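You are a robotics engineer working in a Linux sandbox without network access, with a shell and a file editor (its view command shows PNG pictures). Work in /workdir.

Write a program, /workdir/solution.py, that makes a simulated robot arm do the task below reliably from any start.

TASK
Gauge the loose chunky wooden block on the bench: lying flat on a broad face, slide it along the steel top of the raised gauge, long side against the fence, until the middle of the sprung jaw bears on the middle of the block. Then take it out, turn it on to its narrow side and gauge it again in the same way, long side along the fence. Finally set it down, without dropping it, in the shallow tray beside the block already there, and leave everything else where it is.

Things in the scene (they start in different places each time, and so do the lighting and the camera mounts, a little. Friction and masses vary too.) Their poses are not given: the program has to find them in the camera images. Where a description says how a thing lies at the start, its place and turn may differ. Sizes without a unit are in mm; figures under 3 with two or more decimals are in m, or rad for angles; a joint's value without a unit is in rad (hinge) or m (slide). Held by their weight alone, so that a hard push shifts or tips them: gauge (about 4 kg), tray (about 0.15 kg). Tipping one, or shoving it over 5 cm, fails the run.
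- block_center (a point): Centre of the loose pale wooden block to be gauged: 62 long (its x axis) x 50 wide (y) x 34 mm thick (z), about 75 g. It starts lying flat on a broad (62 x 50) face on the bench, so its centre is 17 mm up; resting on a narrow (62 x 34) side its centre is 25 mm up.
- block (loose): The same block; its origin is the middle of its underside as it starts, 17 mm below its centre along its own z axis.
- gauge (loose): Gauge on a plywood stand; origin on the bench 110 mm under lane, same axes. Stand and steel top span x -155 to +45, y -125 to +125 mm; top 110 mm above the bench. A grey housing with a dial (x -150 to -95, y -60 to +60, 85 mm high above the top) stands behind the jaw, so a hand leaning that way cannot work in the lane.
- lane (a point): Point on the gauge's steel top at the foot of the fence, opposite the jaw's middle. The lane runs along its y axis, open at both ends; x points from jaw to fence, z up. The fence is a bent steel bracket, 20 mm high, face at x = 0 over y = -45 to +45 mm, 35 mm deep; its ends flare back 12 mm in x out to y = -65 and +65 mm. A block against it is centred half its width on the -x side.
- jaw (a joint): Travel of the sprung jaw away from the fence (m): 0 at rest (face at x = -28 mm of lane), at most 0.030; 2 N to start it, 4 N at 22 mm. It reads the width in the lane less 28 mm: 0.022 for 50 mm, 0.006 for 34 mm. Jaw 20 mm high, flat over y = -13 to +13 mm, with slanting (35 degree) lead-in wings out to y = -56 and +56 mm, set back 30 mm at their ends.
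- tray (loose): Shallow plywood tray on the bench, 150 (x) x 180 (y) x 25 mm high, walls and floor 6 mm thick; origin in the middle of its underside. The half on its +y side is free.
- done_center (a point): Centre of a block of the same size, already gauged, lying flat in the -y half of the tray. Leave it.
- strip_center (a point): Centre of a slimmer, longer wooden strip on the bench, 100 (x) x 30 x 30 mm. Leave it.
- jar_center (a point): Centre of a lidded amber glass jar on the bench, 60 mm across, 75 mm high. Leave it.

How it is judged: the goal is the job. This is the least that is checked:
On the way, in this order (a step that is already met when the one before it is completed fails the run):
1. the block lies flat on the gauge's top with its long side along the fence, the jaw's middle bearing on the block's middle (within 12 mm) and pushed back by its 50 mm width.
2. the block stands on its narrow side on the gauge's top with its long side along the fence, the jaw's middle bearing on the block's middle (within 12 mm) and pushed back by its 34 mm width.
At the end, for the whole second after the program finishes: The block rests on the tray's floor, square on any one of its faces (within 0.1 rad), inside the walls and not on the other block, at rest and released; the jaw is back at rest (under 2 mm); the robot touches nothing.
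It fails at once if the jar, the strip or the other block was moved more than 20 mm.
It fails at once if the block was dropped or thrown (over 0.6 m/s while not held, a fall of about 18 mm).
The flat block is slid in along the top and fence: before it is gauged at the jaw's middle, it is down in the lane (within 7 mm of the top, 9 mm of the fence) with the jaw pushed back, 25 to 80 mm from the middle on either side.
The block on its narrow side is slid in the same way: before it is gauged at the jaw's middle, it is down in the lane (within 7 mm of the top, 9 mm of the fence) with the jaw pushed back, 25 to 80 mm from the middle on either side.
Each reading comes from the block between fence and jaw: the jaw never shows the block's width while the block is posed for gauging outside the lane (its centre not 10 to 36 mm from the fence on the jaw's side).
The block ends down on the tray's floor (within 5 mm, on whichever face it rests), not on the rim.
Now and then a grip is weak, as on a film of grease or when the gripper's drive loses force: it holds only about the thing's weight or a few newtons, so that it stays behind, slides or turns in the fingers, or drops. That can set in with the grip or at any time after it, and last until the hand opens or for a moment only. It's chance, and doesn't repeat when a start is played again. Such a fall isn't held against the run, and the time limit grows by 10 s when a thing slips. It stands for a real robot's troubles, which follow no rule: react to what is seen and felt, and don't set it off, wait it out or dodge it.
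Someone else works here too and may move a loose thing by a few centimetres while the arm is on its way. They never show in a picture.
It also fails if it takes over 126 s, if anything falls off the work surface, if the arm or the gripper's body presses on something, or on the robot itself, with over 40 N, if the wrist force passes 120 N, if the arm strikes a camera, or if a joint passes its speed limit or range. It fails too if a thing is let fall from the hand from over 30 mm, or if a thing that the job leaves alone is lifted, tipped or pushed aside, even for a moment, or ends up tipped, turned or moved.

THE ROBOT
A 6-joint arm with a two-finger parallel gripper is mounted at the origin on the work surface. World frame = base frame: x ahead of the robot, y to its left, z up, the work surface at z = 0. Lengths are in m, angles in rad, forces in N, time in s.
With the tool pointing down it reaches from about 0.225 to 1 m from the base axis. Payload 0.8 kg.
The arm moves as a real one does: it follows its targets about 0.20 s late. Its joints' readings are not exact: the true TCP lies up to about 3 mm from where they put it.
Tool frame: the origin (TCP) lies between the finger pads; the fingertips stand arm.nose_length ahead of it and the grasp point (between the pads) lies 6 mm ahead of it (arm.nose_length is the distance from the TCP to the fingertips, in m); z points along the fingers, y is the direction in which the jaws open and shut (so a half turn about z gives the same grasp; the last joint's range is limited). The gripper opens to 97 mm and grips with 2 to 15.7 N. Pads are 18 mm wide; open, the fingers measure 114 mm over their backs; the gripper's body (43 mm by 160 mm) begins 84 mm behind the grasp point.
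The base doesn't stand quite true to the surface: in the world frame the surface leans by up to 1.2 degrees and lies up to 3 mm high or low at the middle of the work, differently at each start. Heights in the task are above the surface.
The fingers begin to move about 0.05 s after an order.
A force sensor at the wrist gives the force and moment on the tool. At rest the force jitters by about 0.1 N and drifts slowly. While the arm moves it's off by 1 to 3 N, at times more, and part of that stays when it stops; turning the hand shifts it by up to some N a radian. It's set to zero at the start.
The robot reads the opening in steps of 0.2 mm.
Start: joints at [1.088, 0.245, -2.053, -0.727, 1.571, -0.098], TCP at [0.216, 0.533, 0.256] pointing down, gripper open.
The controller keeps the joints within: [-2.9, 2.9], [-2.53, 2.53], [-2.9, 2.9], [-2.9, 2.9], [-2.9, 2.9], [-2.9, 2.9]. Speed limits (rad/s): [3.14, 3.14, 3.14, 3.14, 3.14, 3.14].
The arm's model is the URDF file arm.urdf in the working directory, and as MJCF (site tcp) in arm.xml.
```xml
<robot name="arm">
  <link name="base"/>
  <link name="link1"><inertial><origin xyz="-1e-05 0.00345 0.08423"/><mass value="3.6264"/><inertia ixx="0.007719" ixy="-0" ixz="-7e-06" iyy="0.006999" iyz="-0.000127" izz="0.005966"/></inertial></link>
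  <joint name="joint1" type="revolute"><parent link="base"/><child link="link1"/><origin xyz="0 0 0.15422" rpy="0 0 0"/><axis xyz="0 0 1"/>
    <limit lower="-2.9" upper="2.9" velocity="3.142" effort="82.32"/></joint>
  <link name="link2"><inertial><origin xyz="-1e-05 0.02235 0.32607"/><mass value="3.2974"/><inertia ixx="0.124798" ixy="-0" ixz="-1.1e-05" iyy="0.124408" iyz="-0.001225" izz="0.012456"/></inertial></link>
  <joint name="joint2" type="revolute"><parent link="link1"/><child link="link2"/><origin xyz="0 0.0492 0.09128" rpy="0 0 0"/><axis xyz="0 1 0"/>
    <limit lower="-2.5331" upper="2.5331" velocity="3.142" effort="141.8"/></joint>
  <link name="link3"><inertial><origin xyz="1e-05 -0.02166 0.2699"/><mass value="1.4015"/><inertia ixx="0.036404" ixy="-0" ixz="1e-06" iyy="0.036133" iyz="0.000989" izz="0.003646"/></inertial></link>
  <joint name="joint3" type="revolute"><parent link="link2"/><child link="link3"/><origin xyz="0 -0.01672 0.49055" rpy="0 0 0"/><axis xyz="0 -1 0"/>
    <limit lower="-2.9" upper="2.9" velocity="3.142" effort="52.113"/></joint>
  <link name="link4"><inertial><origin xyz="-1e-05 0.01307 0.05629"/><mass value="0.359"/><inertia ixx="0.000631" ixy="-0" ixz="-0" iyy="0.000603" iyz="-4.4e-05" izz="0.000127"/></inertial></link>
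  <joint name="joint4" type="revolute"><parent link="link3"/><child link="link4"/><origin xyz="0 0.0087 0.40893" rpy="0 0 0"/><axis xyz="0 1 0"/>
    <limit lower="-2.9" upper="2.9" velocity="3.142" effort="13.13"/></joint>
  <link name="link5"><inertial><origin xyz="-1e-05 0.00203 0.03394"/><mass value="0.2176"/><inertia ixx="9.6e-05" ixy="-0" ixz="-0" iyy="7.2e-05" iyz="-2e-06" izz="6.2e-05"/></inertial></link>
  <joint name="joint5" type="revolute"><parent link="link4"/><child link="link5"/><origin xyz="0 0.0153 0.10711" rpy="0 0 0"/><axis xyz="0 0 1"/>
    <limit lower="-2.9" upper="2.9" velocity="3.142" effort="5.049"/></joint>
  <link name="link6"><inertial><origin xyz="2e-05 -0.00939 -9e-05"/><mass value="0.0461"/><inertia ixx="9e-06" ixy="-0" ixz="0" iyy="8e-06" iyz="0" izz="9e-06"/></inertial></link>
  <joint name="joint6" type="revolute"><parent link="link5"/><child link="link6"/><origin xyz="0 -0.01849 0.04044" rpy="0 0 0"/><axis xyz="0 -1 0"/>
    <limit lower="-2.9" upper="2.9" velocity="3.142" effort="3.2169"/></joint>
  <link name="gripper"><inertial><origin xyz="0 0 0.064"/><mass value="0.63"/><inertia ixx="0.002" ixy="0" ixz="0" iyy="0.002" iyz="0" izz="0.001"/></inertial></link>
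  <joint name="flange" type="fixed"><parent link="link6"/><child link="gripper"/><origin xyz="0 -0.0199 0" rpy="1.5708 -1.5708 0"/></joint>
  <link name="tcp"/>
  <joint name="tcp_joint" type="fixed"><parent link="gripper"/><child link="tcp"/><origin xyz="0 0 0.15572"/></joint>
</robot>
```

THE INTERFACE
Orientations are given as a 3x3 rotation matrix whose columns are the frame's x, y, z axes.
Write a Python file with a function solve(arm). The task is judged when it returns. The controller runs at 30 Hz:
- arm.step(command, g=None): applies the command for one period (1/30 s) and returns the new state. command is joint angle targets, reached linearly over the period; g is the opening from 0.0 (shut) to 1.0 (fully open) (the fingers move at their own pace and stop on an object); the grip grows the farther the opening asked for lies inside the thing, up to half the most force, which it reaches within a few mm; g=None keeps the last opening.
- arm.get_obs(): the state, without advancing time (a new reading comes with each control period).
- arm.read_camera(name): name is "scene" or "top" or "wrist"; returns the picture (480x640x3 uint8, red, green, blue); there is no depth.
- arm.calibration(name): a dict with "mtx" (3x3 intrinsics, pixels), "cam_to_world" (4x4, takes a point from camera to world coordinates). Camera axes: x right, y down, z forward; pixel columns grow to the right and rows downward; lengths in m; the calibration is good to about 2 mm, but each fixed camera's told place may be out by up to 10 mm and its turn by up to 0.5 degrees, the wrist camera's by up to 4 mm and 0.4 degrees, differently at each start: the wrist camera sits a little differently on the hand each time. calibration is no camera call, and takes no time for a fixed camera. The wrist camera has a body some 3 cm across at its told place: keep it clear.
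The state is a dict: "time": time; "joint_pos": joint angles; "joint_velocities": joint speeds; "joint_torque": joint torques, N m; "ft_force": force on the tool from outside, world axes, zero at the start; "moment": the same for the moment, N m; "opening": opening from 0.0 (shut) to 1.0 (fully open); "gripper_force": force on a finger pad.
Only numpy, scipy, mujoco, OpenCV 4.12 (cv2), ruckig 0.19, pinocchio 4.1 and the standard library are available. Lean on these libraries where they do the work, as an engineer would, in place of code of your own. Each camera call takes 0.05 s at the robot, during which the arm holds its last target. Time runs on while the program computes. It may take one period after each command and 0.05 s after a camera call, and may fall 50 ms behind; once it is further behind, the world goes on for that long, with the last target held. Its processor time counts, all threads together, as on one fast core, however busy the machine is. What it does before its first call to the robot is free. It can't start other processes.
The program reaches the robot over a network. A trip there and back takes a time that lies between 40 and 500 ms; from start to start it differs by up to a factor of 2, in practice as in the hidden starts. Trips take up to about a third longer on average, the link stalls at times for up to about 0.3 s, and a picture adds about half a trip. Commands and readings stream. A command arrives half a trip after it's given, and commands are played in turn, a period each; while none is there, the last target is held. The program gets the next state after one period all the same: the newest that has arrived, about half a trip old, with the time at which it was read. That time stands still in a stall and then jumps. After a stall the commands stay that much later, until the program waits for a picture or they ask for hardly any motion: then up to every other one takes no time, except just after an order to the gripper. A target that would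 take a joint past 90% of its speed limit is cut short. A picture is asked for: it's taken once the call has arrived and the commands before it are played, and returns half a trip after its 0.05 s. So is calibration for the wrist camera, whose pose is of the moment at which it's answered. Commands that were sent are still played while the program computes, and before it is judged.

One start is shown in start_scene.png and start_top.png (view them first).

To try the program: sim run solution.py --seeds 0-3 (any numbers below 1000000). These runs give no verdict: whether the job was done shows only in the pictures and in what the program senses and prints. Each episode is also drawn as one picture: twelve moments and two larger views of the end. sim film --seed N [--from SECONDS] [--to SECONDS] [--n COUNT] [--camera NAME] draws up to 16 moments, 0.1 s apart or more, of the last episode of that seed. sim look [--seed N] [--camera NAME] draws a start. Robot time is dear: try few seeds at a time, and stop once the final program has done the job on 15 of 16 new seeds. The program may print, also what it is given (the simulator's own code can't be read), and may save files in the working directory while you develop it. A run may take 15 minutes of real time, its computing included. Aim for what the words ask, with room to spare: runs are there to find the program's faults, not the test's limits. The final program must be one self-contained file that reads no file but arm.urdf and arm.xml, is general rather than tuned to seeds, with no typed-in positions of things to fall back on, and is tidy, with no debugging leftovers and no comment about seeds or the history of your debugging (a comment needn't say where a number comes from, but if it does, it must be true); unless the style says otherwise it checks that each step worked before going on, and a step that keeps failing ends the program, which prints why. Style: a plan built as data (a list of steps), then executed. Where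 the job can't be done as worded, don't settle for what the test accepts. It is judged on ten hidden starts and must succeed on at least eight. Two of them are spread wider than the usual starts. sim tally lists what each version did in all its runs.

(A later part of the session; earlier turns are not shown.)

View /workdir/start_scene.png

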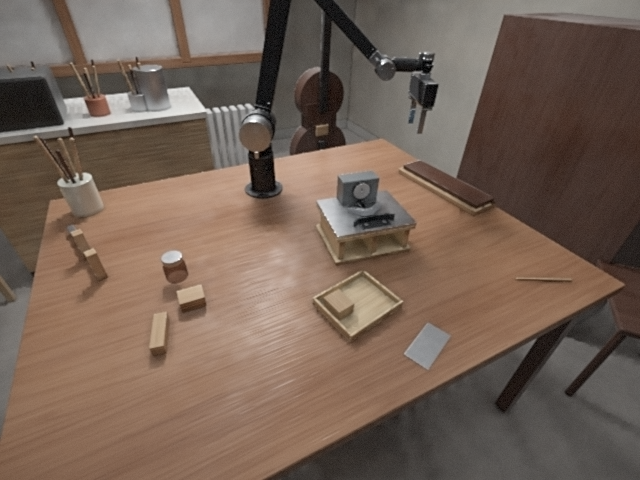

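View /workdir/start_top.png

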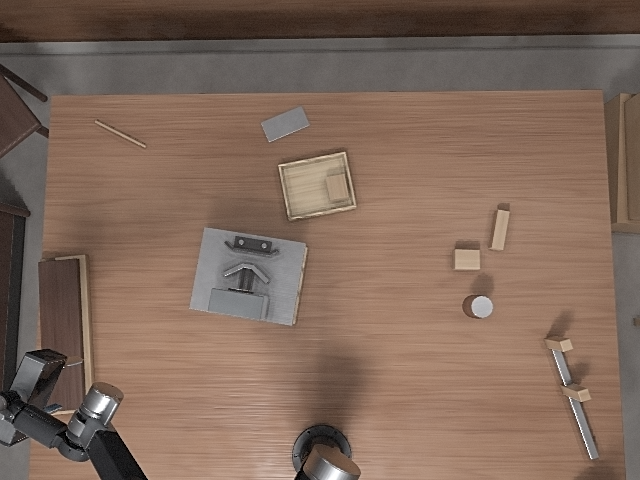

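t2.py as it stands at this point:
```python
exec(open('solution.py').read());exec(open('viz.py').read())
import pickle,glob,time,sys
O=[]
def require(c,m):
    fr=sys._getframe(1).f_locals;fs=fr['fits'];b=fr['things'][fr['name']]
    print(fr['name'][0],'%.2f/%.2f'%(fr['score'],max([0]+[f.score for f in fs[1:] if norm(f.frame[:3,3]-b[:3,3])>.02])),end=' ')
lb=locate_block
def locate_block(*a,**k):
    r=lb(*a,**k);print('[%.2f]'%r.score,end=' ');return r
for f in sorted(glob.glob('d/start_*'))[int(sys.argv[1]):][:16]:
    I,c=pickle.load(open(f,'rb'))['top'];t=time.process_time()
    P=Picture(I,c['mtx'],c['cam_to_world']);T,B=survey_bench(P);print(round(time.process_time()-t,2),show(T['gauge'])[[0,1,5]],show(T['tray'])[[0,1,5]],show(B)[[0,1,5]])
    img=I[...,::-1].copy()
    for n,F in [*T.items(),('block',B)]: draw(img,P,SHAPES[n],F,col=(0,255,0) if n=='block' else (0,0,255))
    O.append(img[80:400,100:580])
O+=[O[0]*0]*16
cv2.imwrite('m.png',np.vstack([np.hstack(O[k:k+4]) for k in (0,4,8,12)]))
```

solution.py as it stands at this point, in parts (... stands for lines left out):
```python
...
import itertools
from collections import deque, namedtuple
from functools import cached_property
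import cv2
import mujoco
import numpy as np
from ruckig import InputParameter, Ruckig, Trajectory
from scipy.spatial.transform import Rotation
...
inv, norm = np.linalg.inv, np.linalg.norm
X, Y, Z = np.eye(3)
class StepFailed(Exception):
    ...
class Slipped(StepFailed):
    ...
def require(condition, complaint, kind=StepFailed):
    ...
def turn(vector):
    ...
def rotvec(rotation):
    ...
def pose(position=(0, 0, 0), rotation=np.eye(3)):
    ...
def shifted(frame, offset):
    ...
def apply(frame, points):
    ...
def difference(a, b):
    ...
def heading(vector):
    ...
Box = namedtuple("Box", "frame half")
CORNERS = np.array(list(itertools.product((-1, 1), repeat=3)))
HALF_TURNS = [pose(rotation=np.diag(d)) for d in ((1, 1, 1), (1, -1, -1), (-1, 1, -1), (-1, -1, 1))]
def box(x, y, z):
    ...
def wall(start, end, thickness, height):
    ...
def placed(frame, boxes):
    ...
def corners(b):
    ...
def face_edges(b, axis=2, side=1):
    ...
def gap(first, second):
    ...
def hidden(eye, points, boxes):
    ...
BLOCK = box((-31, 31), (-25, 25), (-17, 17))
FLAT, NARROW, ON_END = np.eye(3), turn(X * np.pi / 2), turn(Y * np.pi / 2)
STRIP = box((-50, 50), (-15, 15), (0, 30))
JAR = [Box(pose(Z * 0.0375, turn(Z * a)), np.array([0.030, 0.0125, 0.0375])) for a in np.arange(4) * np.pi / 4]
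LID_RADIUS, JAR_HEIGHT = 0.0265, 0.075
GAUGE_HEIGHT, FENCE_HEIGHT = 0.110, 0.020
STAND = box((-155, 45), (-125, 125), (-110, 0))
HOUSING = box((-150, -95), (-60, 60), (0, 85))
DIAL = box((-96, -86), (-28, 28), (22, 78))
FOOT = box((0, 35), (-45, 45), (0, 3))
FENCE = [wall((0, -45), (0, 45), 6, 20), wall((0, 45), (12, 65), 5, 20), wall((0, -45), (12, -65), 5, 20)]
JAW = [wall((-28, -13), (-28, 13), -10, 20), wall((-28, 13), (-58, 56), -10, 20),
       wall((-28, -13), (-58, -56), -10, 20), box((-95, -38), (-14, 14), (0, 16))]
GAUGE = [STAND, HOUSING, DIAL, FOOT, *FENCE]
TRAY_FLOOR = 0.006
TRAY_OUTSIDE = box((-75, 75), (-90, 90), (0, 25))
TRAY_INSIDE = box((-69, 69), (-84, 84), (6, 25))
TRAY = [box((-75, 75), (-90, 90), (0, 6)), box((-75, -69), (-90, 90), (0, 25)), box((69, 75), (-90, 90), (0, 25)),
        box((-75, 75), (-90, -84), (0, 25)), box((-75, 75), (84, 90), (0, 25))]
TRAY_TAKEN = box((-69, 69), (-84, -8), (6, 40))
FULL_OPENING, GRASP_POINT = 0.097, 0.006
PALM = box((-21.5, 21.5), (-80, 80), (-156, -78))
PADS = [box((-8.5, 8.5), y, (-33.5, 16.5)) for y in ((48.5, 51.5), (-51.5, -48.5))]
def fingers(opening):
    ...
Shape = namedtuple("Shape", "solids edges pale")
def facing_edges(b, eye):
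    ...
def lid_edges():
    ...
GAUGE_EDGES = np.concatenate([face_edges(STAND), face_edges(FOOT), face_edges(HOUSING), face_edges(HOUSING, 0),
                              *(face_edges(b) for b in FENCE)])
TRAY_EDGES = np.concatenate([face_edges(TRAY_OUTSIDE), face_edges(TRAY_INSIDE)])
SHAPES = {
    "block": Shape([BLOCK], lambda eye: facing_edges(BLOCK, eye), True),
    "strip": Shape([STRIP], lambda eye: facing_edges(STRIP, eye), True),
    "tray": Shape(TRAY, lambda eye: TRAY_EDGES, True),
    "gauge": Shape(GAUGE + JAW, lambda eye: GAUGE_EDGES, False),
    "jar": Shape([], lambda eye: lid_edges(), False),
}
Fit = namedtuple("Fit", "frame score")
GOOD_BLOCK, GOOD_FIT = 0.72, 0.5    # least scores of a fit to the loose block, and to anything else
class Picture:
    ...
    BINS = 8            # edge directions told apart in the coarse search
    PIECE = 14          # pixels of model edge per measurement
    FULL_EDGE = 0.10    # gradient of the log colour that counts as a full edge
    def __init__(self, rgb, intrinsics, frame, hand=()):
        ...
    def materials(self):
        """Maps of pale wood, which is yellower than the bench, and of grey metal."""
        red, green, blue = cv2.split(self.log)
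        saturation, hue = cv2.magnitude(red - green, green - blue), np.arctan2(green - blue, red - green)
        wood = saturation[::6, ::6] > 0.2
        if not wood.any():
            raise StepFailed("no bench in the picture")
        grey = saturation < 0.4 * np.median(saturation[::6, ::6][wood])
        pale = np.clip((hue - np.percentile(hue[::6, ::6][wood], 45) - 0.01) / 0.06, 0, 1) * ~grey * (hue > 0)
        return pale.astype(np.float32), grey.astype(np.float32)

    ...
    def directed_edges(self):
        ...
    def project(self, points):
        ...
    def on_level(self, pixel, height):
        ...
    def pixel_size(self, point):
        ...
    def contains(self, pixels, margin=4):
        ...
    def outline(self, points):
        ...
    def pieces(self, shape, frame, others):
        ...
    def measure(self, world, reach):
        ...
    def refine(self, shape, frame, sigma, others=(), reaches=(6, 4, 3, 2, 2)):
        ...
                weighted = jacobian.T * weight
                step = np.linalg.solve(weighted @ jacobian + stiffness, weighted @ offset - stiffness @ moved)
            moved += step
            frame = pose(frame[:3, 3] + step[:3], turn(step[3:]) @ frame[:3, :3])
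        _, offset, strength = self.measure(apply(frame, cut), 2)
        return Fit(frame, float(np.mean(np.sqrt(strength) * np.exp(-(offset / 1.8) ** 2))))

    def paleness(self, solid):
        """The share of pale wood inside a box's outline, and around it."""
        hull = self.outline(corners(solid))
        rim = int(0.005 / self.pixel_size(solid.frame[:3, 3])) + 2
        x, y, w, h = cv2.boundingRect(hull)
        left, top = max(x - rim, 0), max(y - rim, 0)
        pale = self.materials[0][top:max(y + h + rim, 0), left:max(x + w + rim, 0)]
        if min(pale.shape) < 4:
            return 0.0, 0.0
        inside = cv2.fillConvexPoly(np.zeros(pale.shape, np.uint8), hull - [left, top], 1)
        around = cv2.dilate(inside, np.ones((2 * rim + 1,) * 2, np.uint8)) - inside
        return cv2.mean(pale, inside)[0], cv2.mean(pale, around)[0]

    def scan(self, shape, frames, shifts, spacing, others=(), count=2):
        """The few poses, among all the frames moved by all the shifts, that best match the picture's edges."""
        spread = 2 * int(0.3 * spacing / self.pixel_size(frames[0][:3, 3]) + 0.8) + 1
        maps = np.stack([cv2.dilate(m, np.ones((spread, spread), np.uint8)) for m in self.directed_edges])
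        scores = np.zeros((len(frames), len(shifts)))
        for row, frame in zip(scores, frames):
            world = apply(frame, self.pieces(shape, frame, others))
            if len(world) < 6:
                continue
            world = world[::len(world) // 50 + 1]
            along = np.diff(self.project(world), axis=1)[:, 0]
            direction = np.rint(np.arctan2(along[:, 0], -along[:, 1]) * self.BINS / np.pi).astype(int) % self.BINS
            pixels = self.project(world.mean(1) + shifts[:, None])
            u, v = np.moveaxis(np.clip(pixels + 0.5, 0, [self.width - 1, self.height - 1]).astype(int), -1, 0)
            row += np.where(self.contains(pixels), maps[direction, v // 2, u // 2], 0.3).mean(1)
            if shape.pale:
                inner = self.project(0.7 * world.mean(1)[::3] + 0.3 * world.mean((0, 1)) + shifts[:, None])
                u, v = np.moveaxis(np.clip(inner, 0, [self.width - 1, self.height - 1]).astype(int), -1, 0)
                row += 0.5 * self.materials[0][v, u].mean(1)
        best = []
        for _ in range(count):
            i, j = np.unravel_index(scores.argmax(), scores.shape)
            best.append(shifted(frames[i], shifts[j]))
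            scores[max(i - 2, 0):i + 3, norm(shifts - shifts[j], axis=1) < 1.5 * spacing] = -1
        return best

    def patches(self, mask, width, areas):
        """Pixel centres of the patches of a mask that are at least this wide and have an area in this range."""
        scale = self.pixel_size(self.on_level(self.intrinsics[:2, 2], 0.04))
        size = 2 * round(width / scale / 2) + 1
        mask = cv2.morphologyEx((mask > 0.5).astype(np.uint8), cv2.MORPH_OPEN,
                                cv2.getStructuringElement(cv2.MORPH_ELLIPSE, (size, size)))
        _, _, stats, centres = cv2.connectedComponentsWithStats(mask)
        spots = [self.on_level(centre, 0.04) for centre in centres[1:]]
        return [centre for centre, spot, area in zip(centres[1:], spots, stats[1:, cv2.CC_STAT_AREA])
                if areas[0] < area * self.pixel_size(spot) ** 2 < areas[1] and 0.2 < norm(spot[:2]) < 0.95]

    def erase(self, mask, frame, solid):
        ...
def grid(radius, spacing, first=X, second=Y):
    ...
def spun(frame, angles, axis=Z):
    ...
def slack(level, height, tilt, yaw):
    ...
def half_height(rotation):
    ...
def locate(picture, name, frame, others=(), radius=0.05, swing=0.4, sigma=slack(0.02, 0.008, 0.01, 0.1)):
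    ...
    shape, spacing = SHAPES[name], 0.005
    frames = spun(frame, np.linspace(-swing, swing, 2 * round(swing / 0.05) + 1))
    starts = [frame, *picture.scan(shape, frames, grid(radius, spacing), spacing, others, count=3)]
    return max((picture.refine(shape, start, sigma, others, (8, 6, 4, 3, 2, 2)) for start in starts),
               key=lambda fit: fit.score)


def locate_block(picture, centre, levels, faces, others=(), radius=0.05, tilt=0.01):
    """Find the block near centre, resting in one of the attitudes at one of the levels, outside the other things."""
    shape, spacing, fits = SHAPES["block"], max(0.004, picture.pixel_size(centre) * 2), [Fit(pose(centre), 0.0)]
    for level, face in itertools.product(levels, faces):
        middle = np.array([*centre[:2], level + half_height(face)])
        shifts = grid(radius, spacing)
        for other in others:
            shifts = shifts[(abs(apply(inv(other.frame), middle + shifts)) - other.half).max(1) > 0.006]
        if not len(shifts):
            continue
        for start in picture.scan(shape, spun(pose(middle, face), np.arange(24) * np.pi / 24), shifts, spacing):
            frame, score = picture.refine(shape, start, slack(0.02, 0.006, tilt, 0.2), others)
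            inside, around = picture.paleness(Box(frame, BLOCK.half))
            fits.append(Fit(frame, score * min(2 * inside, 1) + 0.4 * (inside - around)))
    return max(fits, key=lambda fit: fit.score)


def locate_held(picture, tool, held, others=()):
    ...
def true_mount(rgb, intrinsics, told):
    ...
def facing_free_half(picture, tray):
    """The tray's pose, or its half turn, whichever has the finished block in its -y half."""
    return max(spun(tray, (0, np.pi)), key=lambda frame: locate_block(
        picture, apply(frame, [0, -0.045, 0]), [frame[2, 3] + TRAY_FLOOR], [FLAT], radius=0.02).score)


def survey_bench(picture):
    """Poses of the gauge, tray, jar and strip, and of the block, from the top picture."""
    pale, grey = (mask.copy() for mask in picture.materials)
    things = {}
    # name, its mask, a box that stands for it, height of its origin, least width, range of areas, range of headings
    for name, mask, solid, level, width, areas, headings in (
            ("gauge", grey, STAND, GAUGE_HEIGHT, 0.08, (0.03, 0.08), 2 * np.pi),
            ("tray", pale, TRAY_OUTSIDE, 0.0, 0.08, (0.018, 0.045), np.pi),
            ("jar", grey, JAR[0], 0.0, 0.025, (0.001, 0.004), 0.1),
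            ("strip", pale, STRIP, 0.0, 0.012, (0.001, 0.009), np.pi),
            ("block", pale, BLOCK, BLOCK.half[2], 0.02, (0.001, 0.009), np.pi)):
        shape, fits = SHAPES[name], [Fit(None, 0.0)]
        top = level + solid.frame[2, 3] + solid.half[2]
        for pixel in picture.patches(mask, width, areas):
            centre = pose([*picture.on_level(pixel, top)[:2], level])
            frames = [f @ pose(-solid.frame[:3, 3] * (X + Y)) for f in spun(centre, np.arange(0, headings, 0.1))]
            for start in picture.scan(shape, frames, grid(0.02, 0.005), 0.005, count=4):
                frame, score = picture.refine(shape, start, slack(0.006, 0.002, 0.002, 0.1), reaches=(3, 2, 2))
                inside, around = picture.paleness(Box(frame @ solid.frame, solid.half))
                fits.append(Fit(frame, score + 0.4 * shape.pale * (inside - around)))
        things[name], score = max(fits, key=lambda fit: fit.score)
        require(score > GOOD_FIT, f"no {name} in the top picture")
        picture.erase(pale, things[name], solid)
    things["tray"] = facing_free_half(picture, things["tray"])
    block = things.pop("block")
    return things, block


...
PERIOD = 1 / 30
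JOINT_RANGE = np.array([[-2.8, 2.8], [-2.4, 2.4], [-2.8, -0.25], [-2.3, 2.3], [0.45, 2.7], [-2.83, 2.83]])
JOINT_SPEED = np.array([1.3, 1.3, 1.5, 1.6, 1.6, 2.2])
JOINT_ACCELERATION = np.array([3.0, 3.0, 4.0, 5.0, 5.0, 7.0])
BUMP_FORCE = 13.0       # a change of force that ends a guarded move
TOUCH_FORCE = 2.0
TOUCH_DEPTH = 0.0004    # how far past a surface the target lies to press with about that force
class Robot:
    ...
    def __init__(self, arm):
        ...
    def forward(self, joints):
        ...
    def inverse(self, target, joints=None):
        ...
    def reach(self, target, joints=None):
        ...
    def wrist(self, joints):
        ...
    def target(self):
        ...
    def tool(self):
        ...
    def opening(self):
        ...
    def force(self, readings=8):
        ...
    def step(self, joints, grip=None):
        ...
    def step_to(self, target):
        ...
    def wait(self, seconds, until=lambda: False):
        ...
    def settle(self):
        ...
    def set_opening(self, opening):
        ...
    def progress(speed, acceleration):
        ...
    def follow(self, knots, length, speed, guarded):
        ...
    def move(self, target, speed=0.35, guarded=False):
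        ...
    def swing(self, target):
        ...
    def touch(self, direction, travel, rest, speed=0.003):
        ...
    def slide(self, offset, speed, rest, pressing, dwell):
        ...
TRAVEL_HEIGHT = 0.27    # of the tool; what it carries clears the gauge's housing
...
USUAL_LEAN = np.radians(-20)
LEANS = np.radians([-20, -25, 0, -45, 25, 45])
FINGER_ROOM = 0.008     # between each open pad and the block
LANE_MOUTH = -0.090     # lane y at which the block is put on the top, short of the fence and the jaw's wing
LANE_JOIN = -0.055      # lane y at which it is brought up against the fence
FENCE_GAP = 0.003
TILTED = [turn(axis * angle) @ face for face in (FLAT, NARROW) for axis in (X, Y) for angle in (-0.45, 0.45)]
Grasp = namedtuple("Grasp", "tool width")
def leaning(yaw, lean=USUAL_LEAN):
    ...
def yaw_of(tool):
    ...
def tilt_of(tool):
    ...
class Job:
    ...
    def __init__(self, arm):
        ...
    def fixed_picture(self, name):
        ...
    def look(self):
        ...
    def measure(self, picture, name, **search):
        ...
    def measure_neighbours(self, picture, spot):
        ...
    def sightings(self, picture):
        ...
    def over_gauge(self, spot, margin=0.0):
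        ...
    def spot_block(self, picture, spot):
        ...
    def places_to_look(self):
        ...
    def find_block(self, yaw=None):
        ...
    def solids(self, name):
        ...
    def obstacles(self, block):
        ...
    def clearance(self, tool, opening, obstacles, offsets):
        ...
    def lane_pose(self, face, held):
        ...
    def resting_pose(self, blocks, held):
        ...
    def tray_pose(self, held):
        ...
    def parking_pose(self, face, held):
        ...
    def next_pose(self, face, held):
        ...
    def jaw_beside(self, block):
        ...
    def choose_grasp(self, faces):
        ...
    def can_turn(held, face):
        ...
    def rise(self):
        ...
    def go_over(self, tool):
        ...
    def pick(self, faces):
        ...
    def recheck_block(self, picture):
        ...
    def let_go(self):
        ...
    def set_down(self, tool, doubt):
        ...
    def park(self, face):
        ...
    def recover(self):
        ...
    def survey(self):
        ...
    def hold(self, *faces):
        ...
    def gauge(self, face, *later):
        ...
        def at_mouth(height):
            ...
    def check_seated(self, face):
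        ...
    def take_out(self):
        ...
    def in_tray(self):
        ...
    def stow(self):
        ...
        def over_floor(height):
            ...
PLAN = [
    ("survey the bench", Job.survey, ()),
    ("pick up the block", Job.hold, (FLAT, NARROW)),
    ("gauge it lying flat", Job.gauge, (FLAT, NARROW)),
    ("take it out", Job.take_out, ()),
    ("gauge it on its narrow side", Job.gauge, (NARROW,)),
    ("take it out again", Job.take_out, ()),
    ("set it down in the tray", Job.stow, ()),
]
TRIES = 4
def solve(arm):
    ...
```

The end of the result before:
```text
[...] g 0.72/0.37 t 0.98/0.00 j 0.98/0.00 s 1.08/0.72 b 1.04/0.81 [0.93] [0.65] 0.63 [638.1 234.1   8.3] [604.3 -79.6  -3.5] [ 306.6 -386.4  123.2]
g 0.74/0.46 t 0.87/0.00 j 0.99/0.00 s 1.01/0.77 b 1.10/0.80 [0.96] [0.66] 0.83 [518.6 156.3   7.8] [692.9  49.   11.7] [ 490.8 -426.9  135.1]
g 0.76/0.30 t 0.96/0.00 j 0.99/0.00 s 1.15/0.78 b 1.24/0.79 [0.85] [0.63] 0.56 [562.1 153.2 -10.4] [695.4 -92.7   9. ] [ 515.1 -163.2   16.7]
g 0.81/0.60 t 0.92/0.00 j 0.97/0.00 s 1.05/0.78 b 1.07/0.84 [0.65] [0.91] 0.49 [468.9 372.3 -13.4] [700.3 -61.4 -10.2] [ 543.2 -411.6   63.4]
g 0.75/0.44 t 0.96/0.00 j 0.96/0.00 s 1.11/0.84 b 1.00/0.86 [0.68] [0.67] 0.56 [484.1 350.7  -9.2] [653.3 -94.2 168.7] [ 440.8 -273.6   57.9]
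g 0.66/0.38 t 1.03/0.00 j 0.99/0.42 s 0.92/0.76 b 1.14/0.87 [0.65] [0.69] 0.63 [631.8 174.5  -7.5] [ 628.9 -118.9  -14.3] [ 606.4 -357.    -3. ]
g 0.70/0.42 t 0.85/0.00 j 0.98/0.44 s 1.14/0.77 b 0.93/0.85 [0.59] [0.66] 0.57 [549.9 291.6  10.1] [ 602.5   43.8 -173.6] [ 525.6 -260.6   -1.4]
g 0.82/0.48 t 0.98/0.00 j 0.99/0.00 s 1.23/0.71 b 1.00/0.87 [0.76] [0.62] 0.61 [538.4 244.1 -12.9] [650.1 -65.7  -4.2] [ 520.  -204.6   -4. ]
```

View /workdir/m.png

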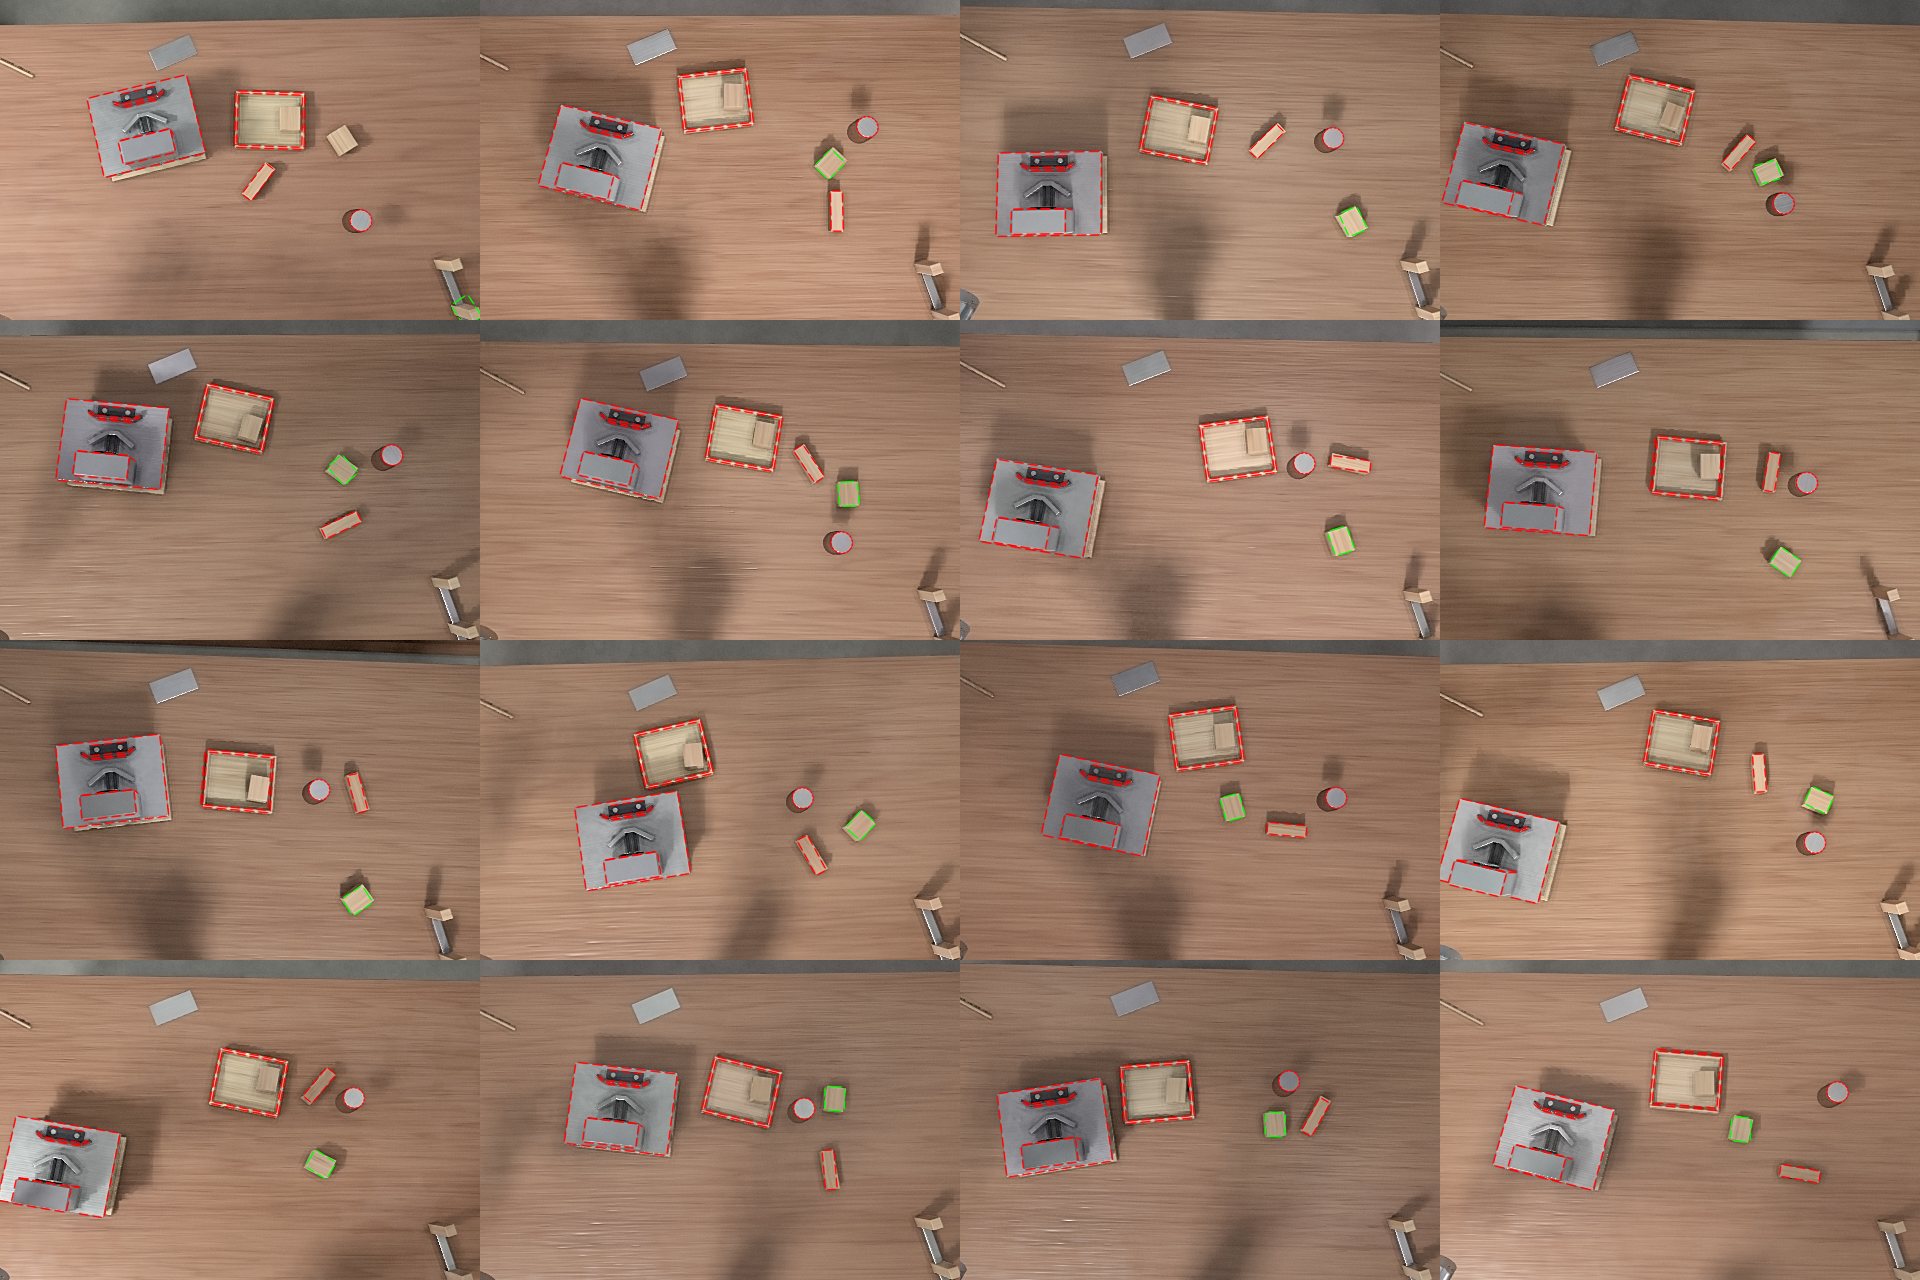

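```bash
cd /workdir; cat > ed.py <<'E'
s=open('solution.py').read()
def cut(a,b,new):
    global s
    i=s.index(a);j=s.index(b,i);s=s[:i]+new+s[j:]
def rep(a,b):
    global s
    assert s.count(a)==1,(a,s.count(a));s=s.replace(a,b)
def save(): open('solution.py','w').write(s)
E
python - <<'E'
exec(open('ed.py').read())
rep("2 * int(0.3 * spacing / self.pixel_size(frames[0][:3, 3]) + 0.8) + 1","2 * int(0.28 * spacing / self.pixel_size(frames[0][:3, 3]) + 0.2) + 1")
cut("        pale = np.clip((hue -","        return pale.astype","""        yellower = np.clip((hue - np.percentile(hue[::6, ::6][wood], 45)) * ~grey, 0, 0.16).astype(np.float32)
        # Colour bleeds over a few pixels, so a patch ends where it has half its height.
        border = np.maximum(0.035, cv2.dilate(yellower, np.ones((7, 7), np.uint8)) / 2)
        pale = np.clip((yellower - border) / 0.03 + 0.5, 0, 1)
""")
rep("fits.append(Fit(frame, score + 0.4 * shape.pale * (inside - around)))","fits.append(Fit(frame, picture.with_colour(Fit(frame, score), solid).score if shape.pale else score))")
cut("                frame, score = picture.refine(shape, start, slack(0.006","        things[name], score","""                fit = picture.refine(shape, start, slack(0.006, 0.002, 0.002, 0.1), reaches=(3, 2, 2))
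                fits.append(picture.with_colour(fit, solid) if shape.pale else fit)
""")
cut("            frame, score = picture.refine(shape, start, slack(0.02, 0.006, tilt","    return max(fits","""            fits.append(picture.with_colour(picture.refine(shape, start, slack(0.02, 0.006, tilt, 0.2), others), BLOCK))
""")
cut("    def paleness(","    def scan(",'''    def with_colour(self, fit, solid):
        """The fit, marked down if its outline is not full of pale wood, and up if the wood ends there."""
        hull = self.outline(corners(Box(fit.frame @ solid.frame, solid.half - 0.002)))
        rim = int(0.007 / self.pixel_size(fit.frame[:3, 3])) + 2
        x, y, w, h = cv2.boundingRect(hull)
        left, top = max(x - rim, 0), max(y - rim, 0)
        pale = self.materials[0][top:max(y + h + rim, 0), left:max(x + w + rim, 0)]
        if min(pale.shape) < 4:
            return Fit(fit.frame, 0.0)
        area = cv2.fillConvexPoly(np.zeros(pale.shape, np.uint8), hull - [left, top], 1)
        ring = cv2.dilate(area, np.ones((2 * rim + 1,) * 2, np.uint8)) - area
        inside, around = cv2.mean(pale, area)[0], cv2.mean(pale, ring)[0]
        return Fit(fit.frame, fit.score * min(inside / 0.8, 1) + 0.4 * (inside - around))

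''')
rep("[FLAT], radius=0.02).score)","[FLAT], radius=0.02, count=5).score)")
rep("radius=0.05, tilt=0.01):","radius=0.05, tilt=0.01, count=2):")
rep("""        for start in picture.scan(shape, spun(pose(middle, face), np.arange(24) * np.pi / 24), shifts, spacing):
""","""        frames = spun(pose(middle, face), np.arange(24) * np.pi / 24)
        for start in picture.scan(shape, frames, shifts, spacing, count=count):
""")
save()
E
python t2.py 0; python - <<'E'
exec(open('solution.py').read())
import pickle,glob
O=[]
for f in sorted(glob.glob('d/start_*')):
    I,c=pickle.load(open(f,'rb'))['top'];O.append(Picture(I,c['mtx'],c['cam_to_world']).materials[0][80:420,120:600]*255)
cv2.imwrite('m2.png',np.vstack([np.hstack(O[k:k+4]) for k in (0,4,8,12)]).astype(np.uint8))
E
```

View /workdir/m2.png

```text
g 0.75/0.52 t 0.88/0.00 j 0.99/0.00 s 1.22/0.72 b 0.92/0.64 [0.69] [0.81] 0.57 [680.8 184.6  12.7] [ 653.1 -137.5   -2.9] [ 595.6 -324.1   29.1]
g 0.75/0.48 t 0.95/0.00 j 0.98/0.62 s 1.32/0.71 b 1.10/0.39 [0.82] [0.71] 0.68 [609.9 195.5 -14.2] [715.2 -67.5   5.7] [ 549.1 -359.   139.7]
g 0.75/0.53 t 1.01/0.00 j 0.98/0.65 s 1.21/0.66 b 0.92/0.68 [0.66] [0.93] 1.02 [490.9 311.    2.2] [614.8   2.6 -10.2] [ 385.6 -437.7   47.2]
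g 0.71/0.69 t 0.94/0.00 j 0.97/0.00 s 1.21/0.64 b 1.03/0.62 [0.67] [0.85] 0.8 [567.  341.7 -11.5] [697.5  -9.6 -12.9] [ 533.4 -299.3  114.9]
g 0.78/0.39 t 1.01/0.00 j 0.99/0.65 s 1.22/0.75 b 1.00/0.53 [0.72] [0.82] 0.64 [680.9 226.6  -6.4] [706.2 -63.6 -13.8] [ 563.4 -334.5   51.4]
g 0.77/0.63 t 1.01/0.00 j 0.99/0.00 s 1.15/0.75 b 1.22/0.51 [0.68] [0.88] 0.43 [676.  180.8 -12.3] [ 669.4 -118.3   -9.4] [ 523.8 -383.1  179.1]
g 0.79/0.73 t 1.08/0.00 j 0.99/0.67 s 0.97/0.81 b 1.25/0.59 [0.89] [0.74] 0.82 [517.6 323.3  -7.2] [ 639.3 -147.     9.1] [ 409.9 -402.1   21.6]
g 0.84/0.00 t 1.05/0.00 j 0.98/0.65 s 1.19/0.70 b 1.26/0.60 [0.67] [0.98] 0.44 [576.5 252.   -3.5] [591.9 -99.   -4.4] [ 355.6 -346.2   53.1]
g 0.71/0.35 t 1.03/0.00 j 0.98/0.00 s 1.19/0.64 b 1.21/0.55 [0.67] [0.93] 0.74 [638.2 233.9   7.9] [604.3 -79.4  -3.7] [ 308.2 -388.   126.8]
g 0.74/0.52 t 0.90/0.00 j 0.99/0.00 s 1.08/0.61 b 1.12/0.54 [0.95] [0.70] 0.92 [518.5 156.2   7.8] [692.7  49.9  11.7] [ 490.8 -426.8  132.2]
g 0.76/0.34 t 1.03/0.00 j 0.99/0.64 s 1.26/0.69 b 1.31/0.55 [0.90] [0.74] 0.67 [562.1 153.2 -10.4] [696.  -92.6   9.5] [ 515.2 -162.8   16.7]
g 0.81/0.60 t 1.03/0.00 j 0.96/0.66 s 1.05/0.67 b 1.08/0.40 [0.68] [0.91] 0.63 [468.7 372.3 -13.4] [699.9 -61.3 -10.2] [ 542.1 -411.3   68.3]
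g 0.76/0.38 t 1.06/0.00 j 0.96/0.00 s 1.20/0.71 b 1.05/0.63 [0.75] [0.89] 0.64 [484.2 351.   -9.2] [653.2 -93.8 -10.8] [ 442.4 -271.6   63. ]
g 0.63/0.53 t 1.12/0.00 j 0.99/0.42 s 1.00/0.70 b 1.25/0.69 [0.78] [0.86] 0.79 [631.7 173.8  -7.7] [ 628.8 -118.9  -14.4] [ 605.2 -357.2  171.4]
g 0.75/0.44 t 0.87/0.00 j 0.98/0.45 s 1.22/0.78 b 1.01/0.56 [0.82] [0.68] 0.76 [549.9 292.   10.4] [608.8  44.4   6.8] [ 526.5 -259.5   -0.4]
g 0.82/0.48 t 1.06/0.00 j 0.99/0.00 s 1.30/0.60 b 1.27/0.60 [0.67] [0.76] 0.82 [538.4 244.1 -12.9] [650.1 -65.6  -4.3] [ 520.8 -204.6  166. ]
```

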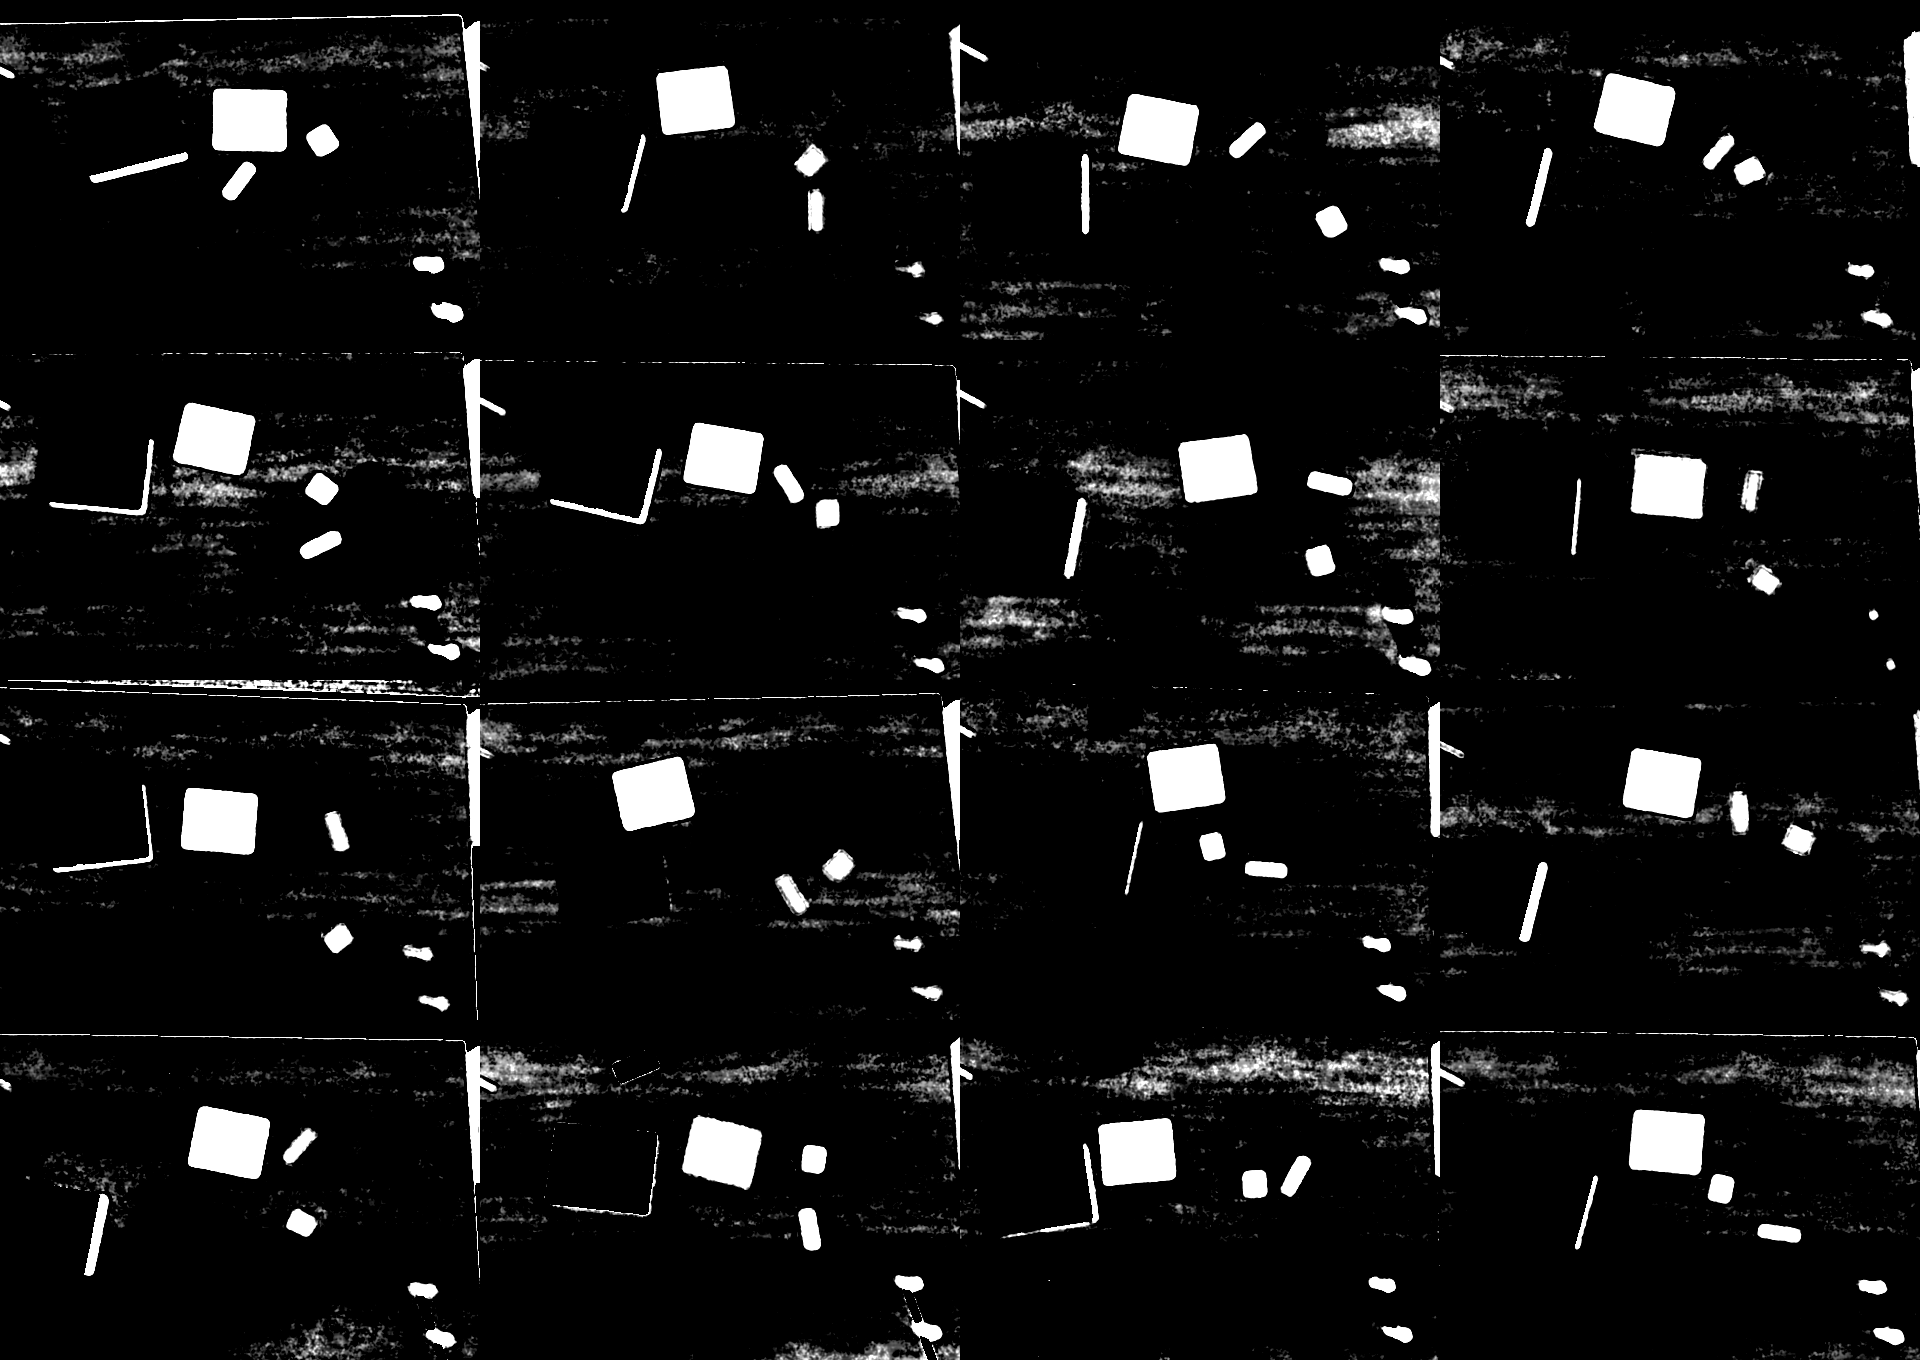

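```bash
cd /workdir; python - <<'E'
exec(open('ed.py').read())
rep("(mask > 0.5).astype","(mask > 0.8).astype")
cut("    # name, its mask","        shape, fits = SHAPES[name]","""    # Headings cover half a turn, which is all there is for a box; the gauge's housing is on the robot's side.
    headings = np.arange(-16, 16) * np.pi / 32
    # name, its mask, a box that stands for it, height of its origin, least width, range of areas
    for name, mask, solid, level, width, areas in (
            ("gauge", grey, STAND, GAUGE_HEIGHT, 0.08, (0.03, 0.08)),
            ("tray", pale, TRAY_OUTSIDE, 0.0, 0.08, (0.018, 0.045)),
            ("jar", grey, JAR[0], 0.0, 0.025, (0.001, 0.004)),
            ("strip", pale, STRIP, 0.0, 0.012, (0.001, 0.009)),
            ("block", pale, BLOCK, BLOCK.half[2], 0.02, (0.001, 0.009))):
""")
rep("spun(centre, np.arange(0, headings, 0.1))","spun(centre, headings)")
save()
E
cat > wrap.py <<'E'

# ---- dev wrapper
import pickle,time,sys
np.set_printoptions(precision=1,suppress=True,linewidth=200)
def show(f): return np.r_[f[:3,3]*1000,np.degrees(Rotation.from_matrix(f[:3,:3]).as_euler('xyz'))]
LOG=dict(steps=[],pics=[],fits=[],txt=[]);J=[None]
_print=print
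def note(*a): LOG['txt'].append('%.1f '%J[0].robot.state['time']+' '.join(map(str,a)))
def print(*a): _print(*a);LOG['txt'].append('>> '+' '.join(map(str,a)))
_pi=Picture.__init__
def pi(self,rgb,K,F,hand=()):
    _pi(self,rgb,K,F,hand);self.n=len(LOG['pics']);LOG['pics'].append((rgb,K,F,[tuple(b) for b in hand],J[0].robot.state['time']))
Picture.__init__=pi
def rec(p,name,frame,score,tag,rel=None):
    LOG['fits'].append((p.n,name,frame,score));note('pic',p.n,tag,show(frame if rel is None else rel),'%.2f'%score)
_l,_lb,_lh,_tm,_sb=locate,locate_block,locate_held,true_mount,survey_bench
def locate(p,name,*a,**k):
    r=_l(p,name,*a,**k);rec(p,name,*r,name);return r
def locate_block(p,*a,**k):
    r=_lb(p,*a,**k);rec(p,'block',*r,'block');return r
def locate_held(p,tool,*a,**k):
    r=_lh(p,tool,*a,**k);rec(p,'block',tool@r.frame,r.score,'held',r.frame);return r
def true_mount(a,b,told):
    r=_tm(a,b,told);note('mount',(r.frame-told)[:3,3]*1000,'%.2f'%r.score);return r
def survey_bench(p):
    T,B=_sb(p)
    for n,f in [*T.items(),('block',B)]: rec(p,n,f,1,'survey '+n)
    return T,B
_rb=Job.recheck_block
def rb(self,p):
    f=_rb(self,p);rec(p,'block',f,p.refine(SHAPES['block'],f,[1e-5]*6,reaches=(2,)).score,'recheck');return f
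Job.recheck_block=rb
_t=Robot.touch
def touch(self,d,travel,rest,*a):
    s=self.target;r=_t(self,d,travel,rest,*a);note('touch',d.round(1),r,'%.1f mm'%((self.target-s)[:3,3]@d*1000));return r
Robot.touch=touch
_s=Robot.slide
def slide(self,o,sp,rest,pr,dwell):
    s=self.target;_s(self,o,sp,rest,pr,dwell);note('slide give',pr@(self.target-s)[:3,3]*1000,'press',-pr@(self.force()-rest))
Robot.slide=slide
_st=Robot.step
def st(self,q,g=None):
    try:_st(self,q,g)
    finally:LOG['steps'].append((q,g,self.state))
Robot.step=st
_cg=Job.choose_grasp
def cg(self,faces):
    t=time.process_time();g=_cg(self,faces);note('grasp',None if g is None else (show(g.tool),g.width,np.degrees(tilt_of(g.tool)).round()),'cpu %.2f'%(time.process_time()-t));return g
Job.choose_grasp=cg
_ji=Job.__init__
def ji(self,arm): _ji(self,arm);J[0]=self
Job.__init__=ji
_solve=solve
def solve(arm):
    tag=str(time.time_ns())[-9:-3];_print('log',tag)
    try:_solve(arm)
    finally:pickle.dump(LOG,open(f'/workdir/d/run_{tag}.pkl','wb'))
E
cat > rep.py <<'E'
exec(open('solution.py').read());exec(open('viz.py').read())
import pickle,sys
L=pickle.load(open(f'd/run_{sys.argv[1]}.pkl','rb'));print('\n'.join(L['txt']))
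O=[]
for n,(rgb,K,F,hand,t) in enumerate(L['pics']):
    if n==0 or (len(sys.argv)>2 and str(n) not in sys.argv[2:]):continue
    P=Picture(rgb,K,F,[Box(*b) for b in hand]);img=rgb[...,::-1].copy()
    for k,name,f,sc in L['fits']:
        if k==n: draw(img,P,SHAPES[name],f,col=(0,255,0) if name=='block' else (0,0,255))
    O.append(cv2.putText(img,f'{n} t={t:.1f}',(8,22),0,.8,(255,255,255),2))
c=4 if len(O)>6 else 3
O+=[O[0]*0]*(-len(O)%c)
M=np.vstack([np.hstack(O[k:k+c]) for k in range(0,len(O),c)])
cv2.imwrite('m.png',cv2.resize(M,None,fx=3/c,fy=3/c,interpolation=cv2.INTER_AREA))
E
cat solution.py wrap.py > dev.py; sim run dev.py --seeds 0
```

```text
seed 0: ran (78.42 s, 1.05 s of it while the program computed)
  peaks (forces smoothed over 0.04 s; joint_speed as a share of its limit): {'wrist_N': 15.93, 'joint_speed': 0.69}
  printed:
    log 470608
      0.0 s  survey the bench: done
     10.1 s  pick up the block: done
    gauged across 50 mm, seen [ 0.1 -0.7 -1.2] mm and 0.008 rad from its seat
     26.7 s  gauge it lying flat: done
     28.7 s  take it out: done
     39.6 s  gauge it on its narrow side: the block is [-12.1  -0.2   4. ] mm and 0.045 rad from its seat
    the block has moved 13 mm and turned 0.07 rad in the fingers
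    gauged across 34 mm, seen [ 0.  -0.5  1.6] mm and 0.047 rad from its seat
     63.0 s  gauge it on its narrow side: done
     65.0 s  take it out again: done
    the block has moved 2 mm and turned 0.08 rad in the fingers
     76.8 s  set it down in the tray: done
seed 0 drawn, picture: /workdir/pics/film_19_0.png
1 run
```

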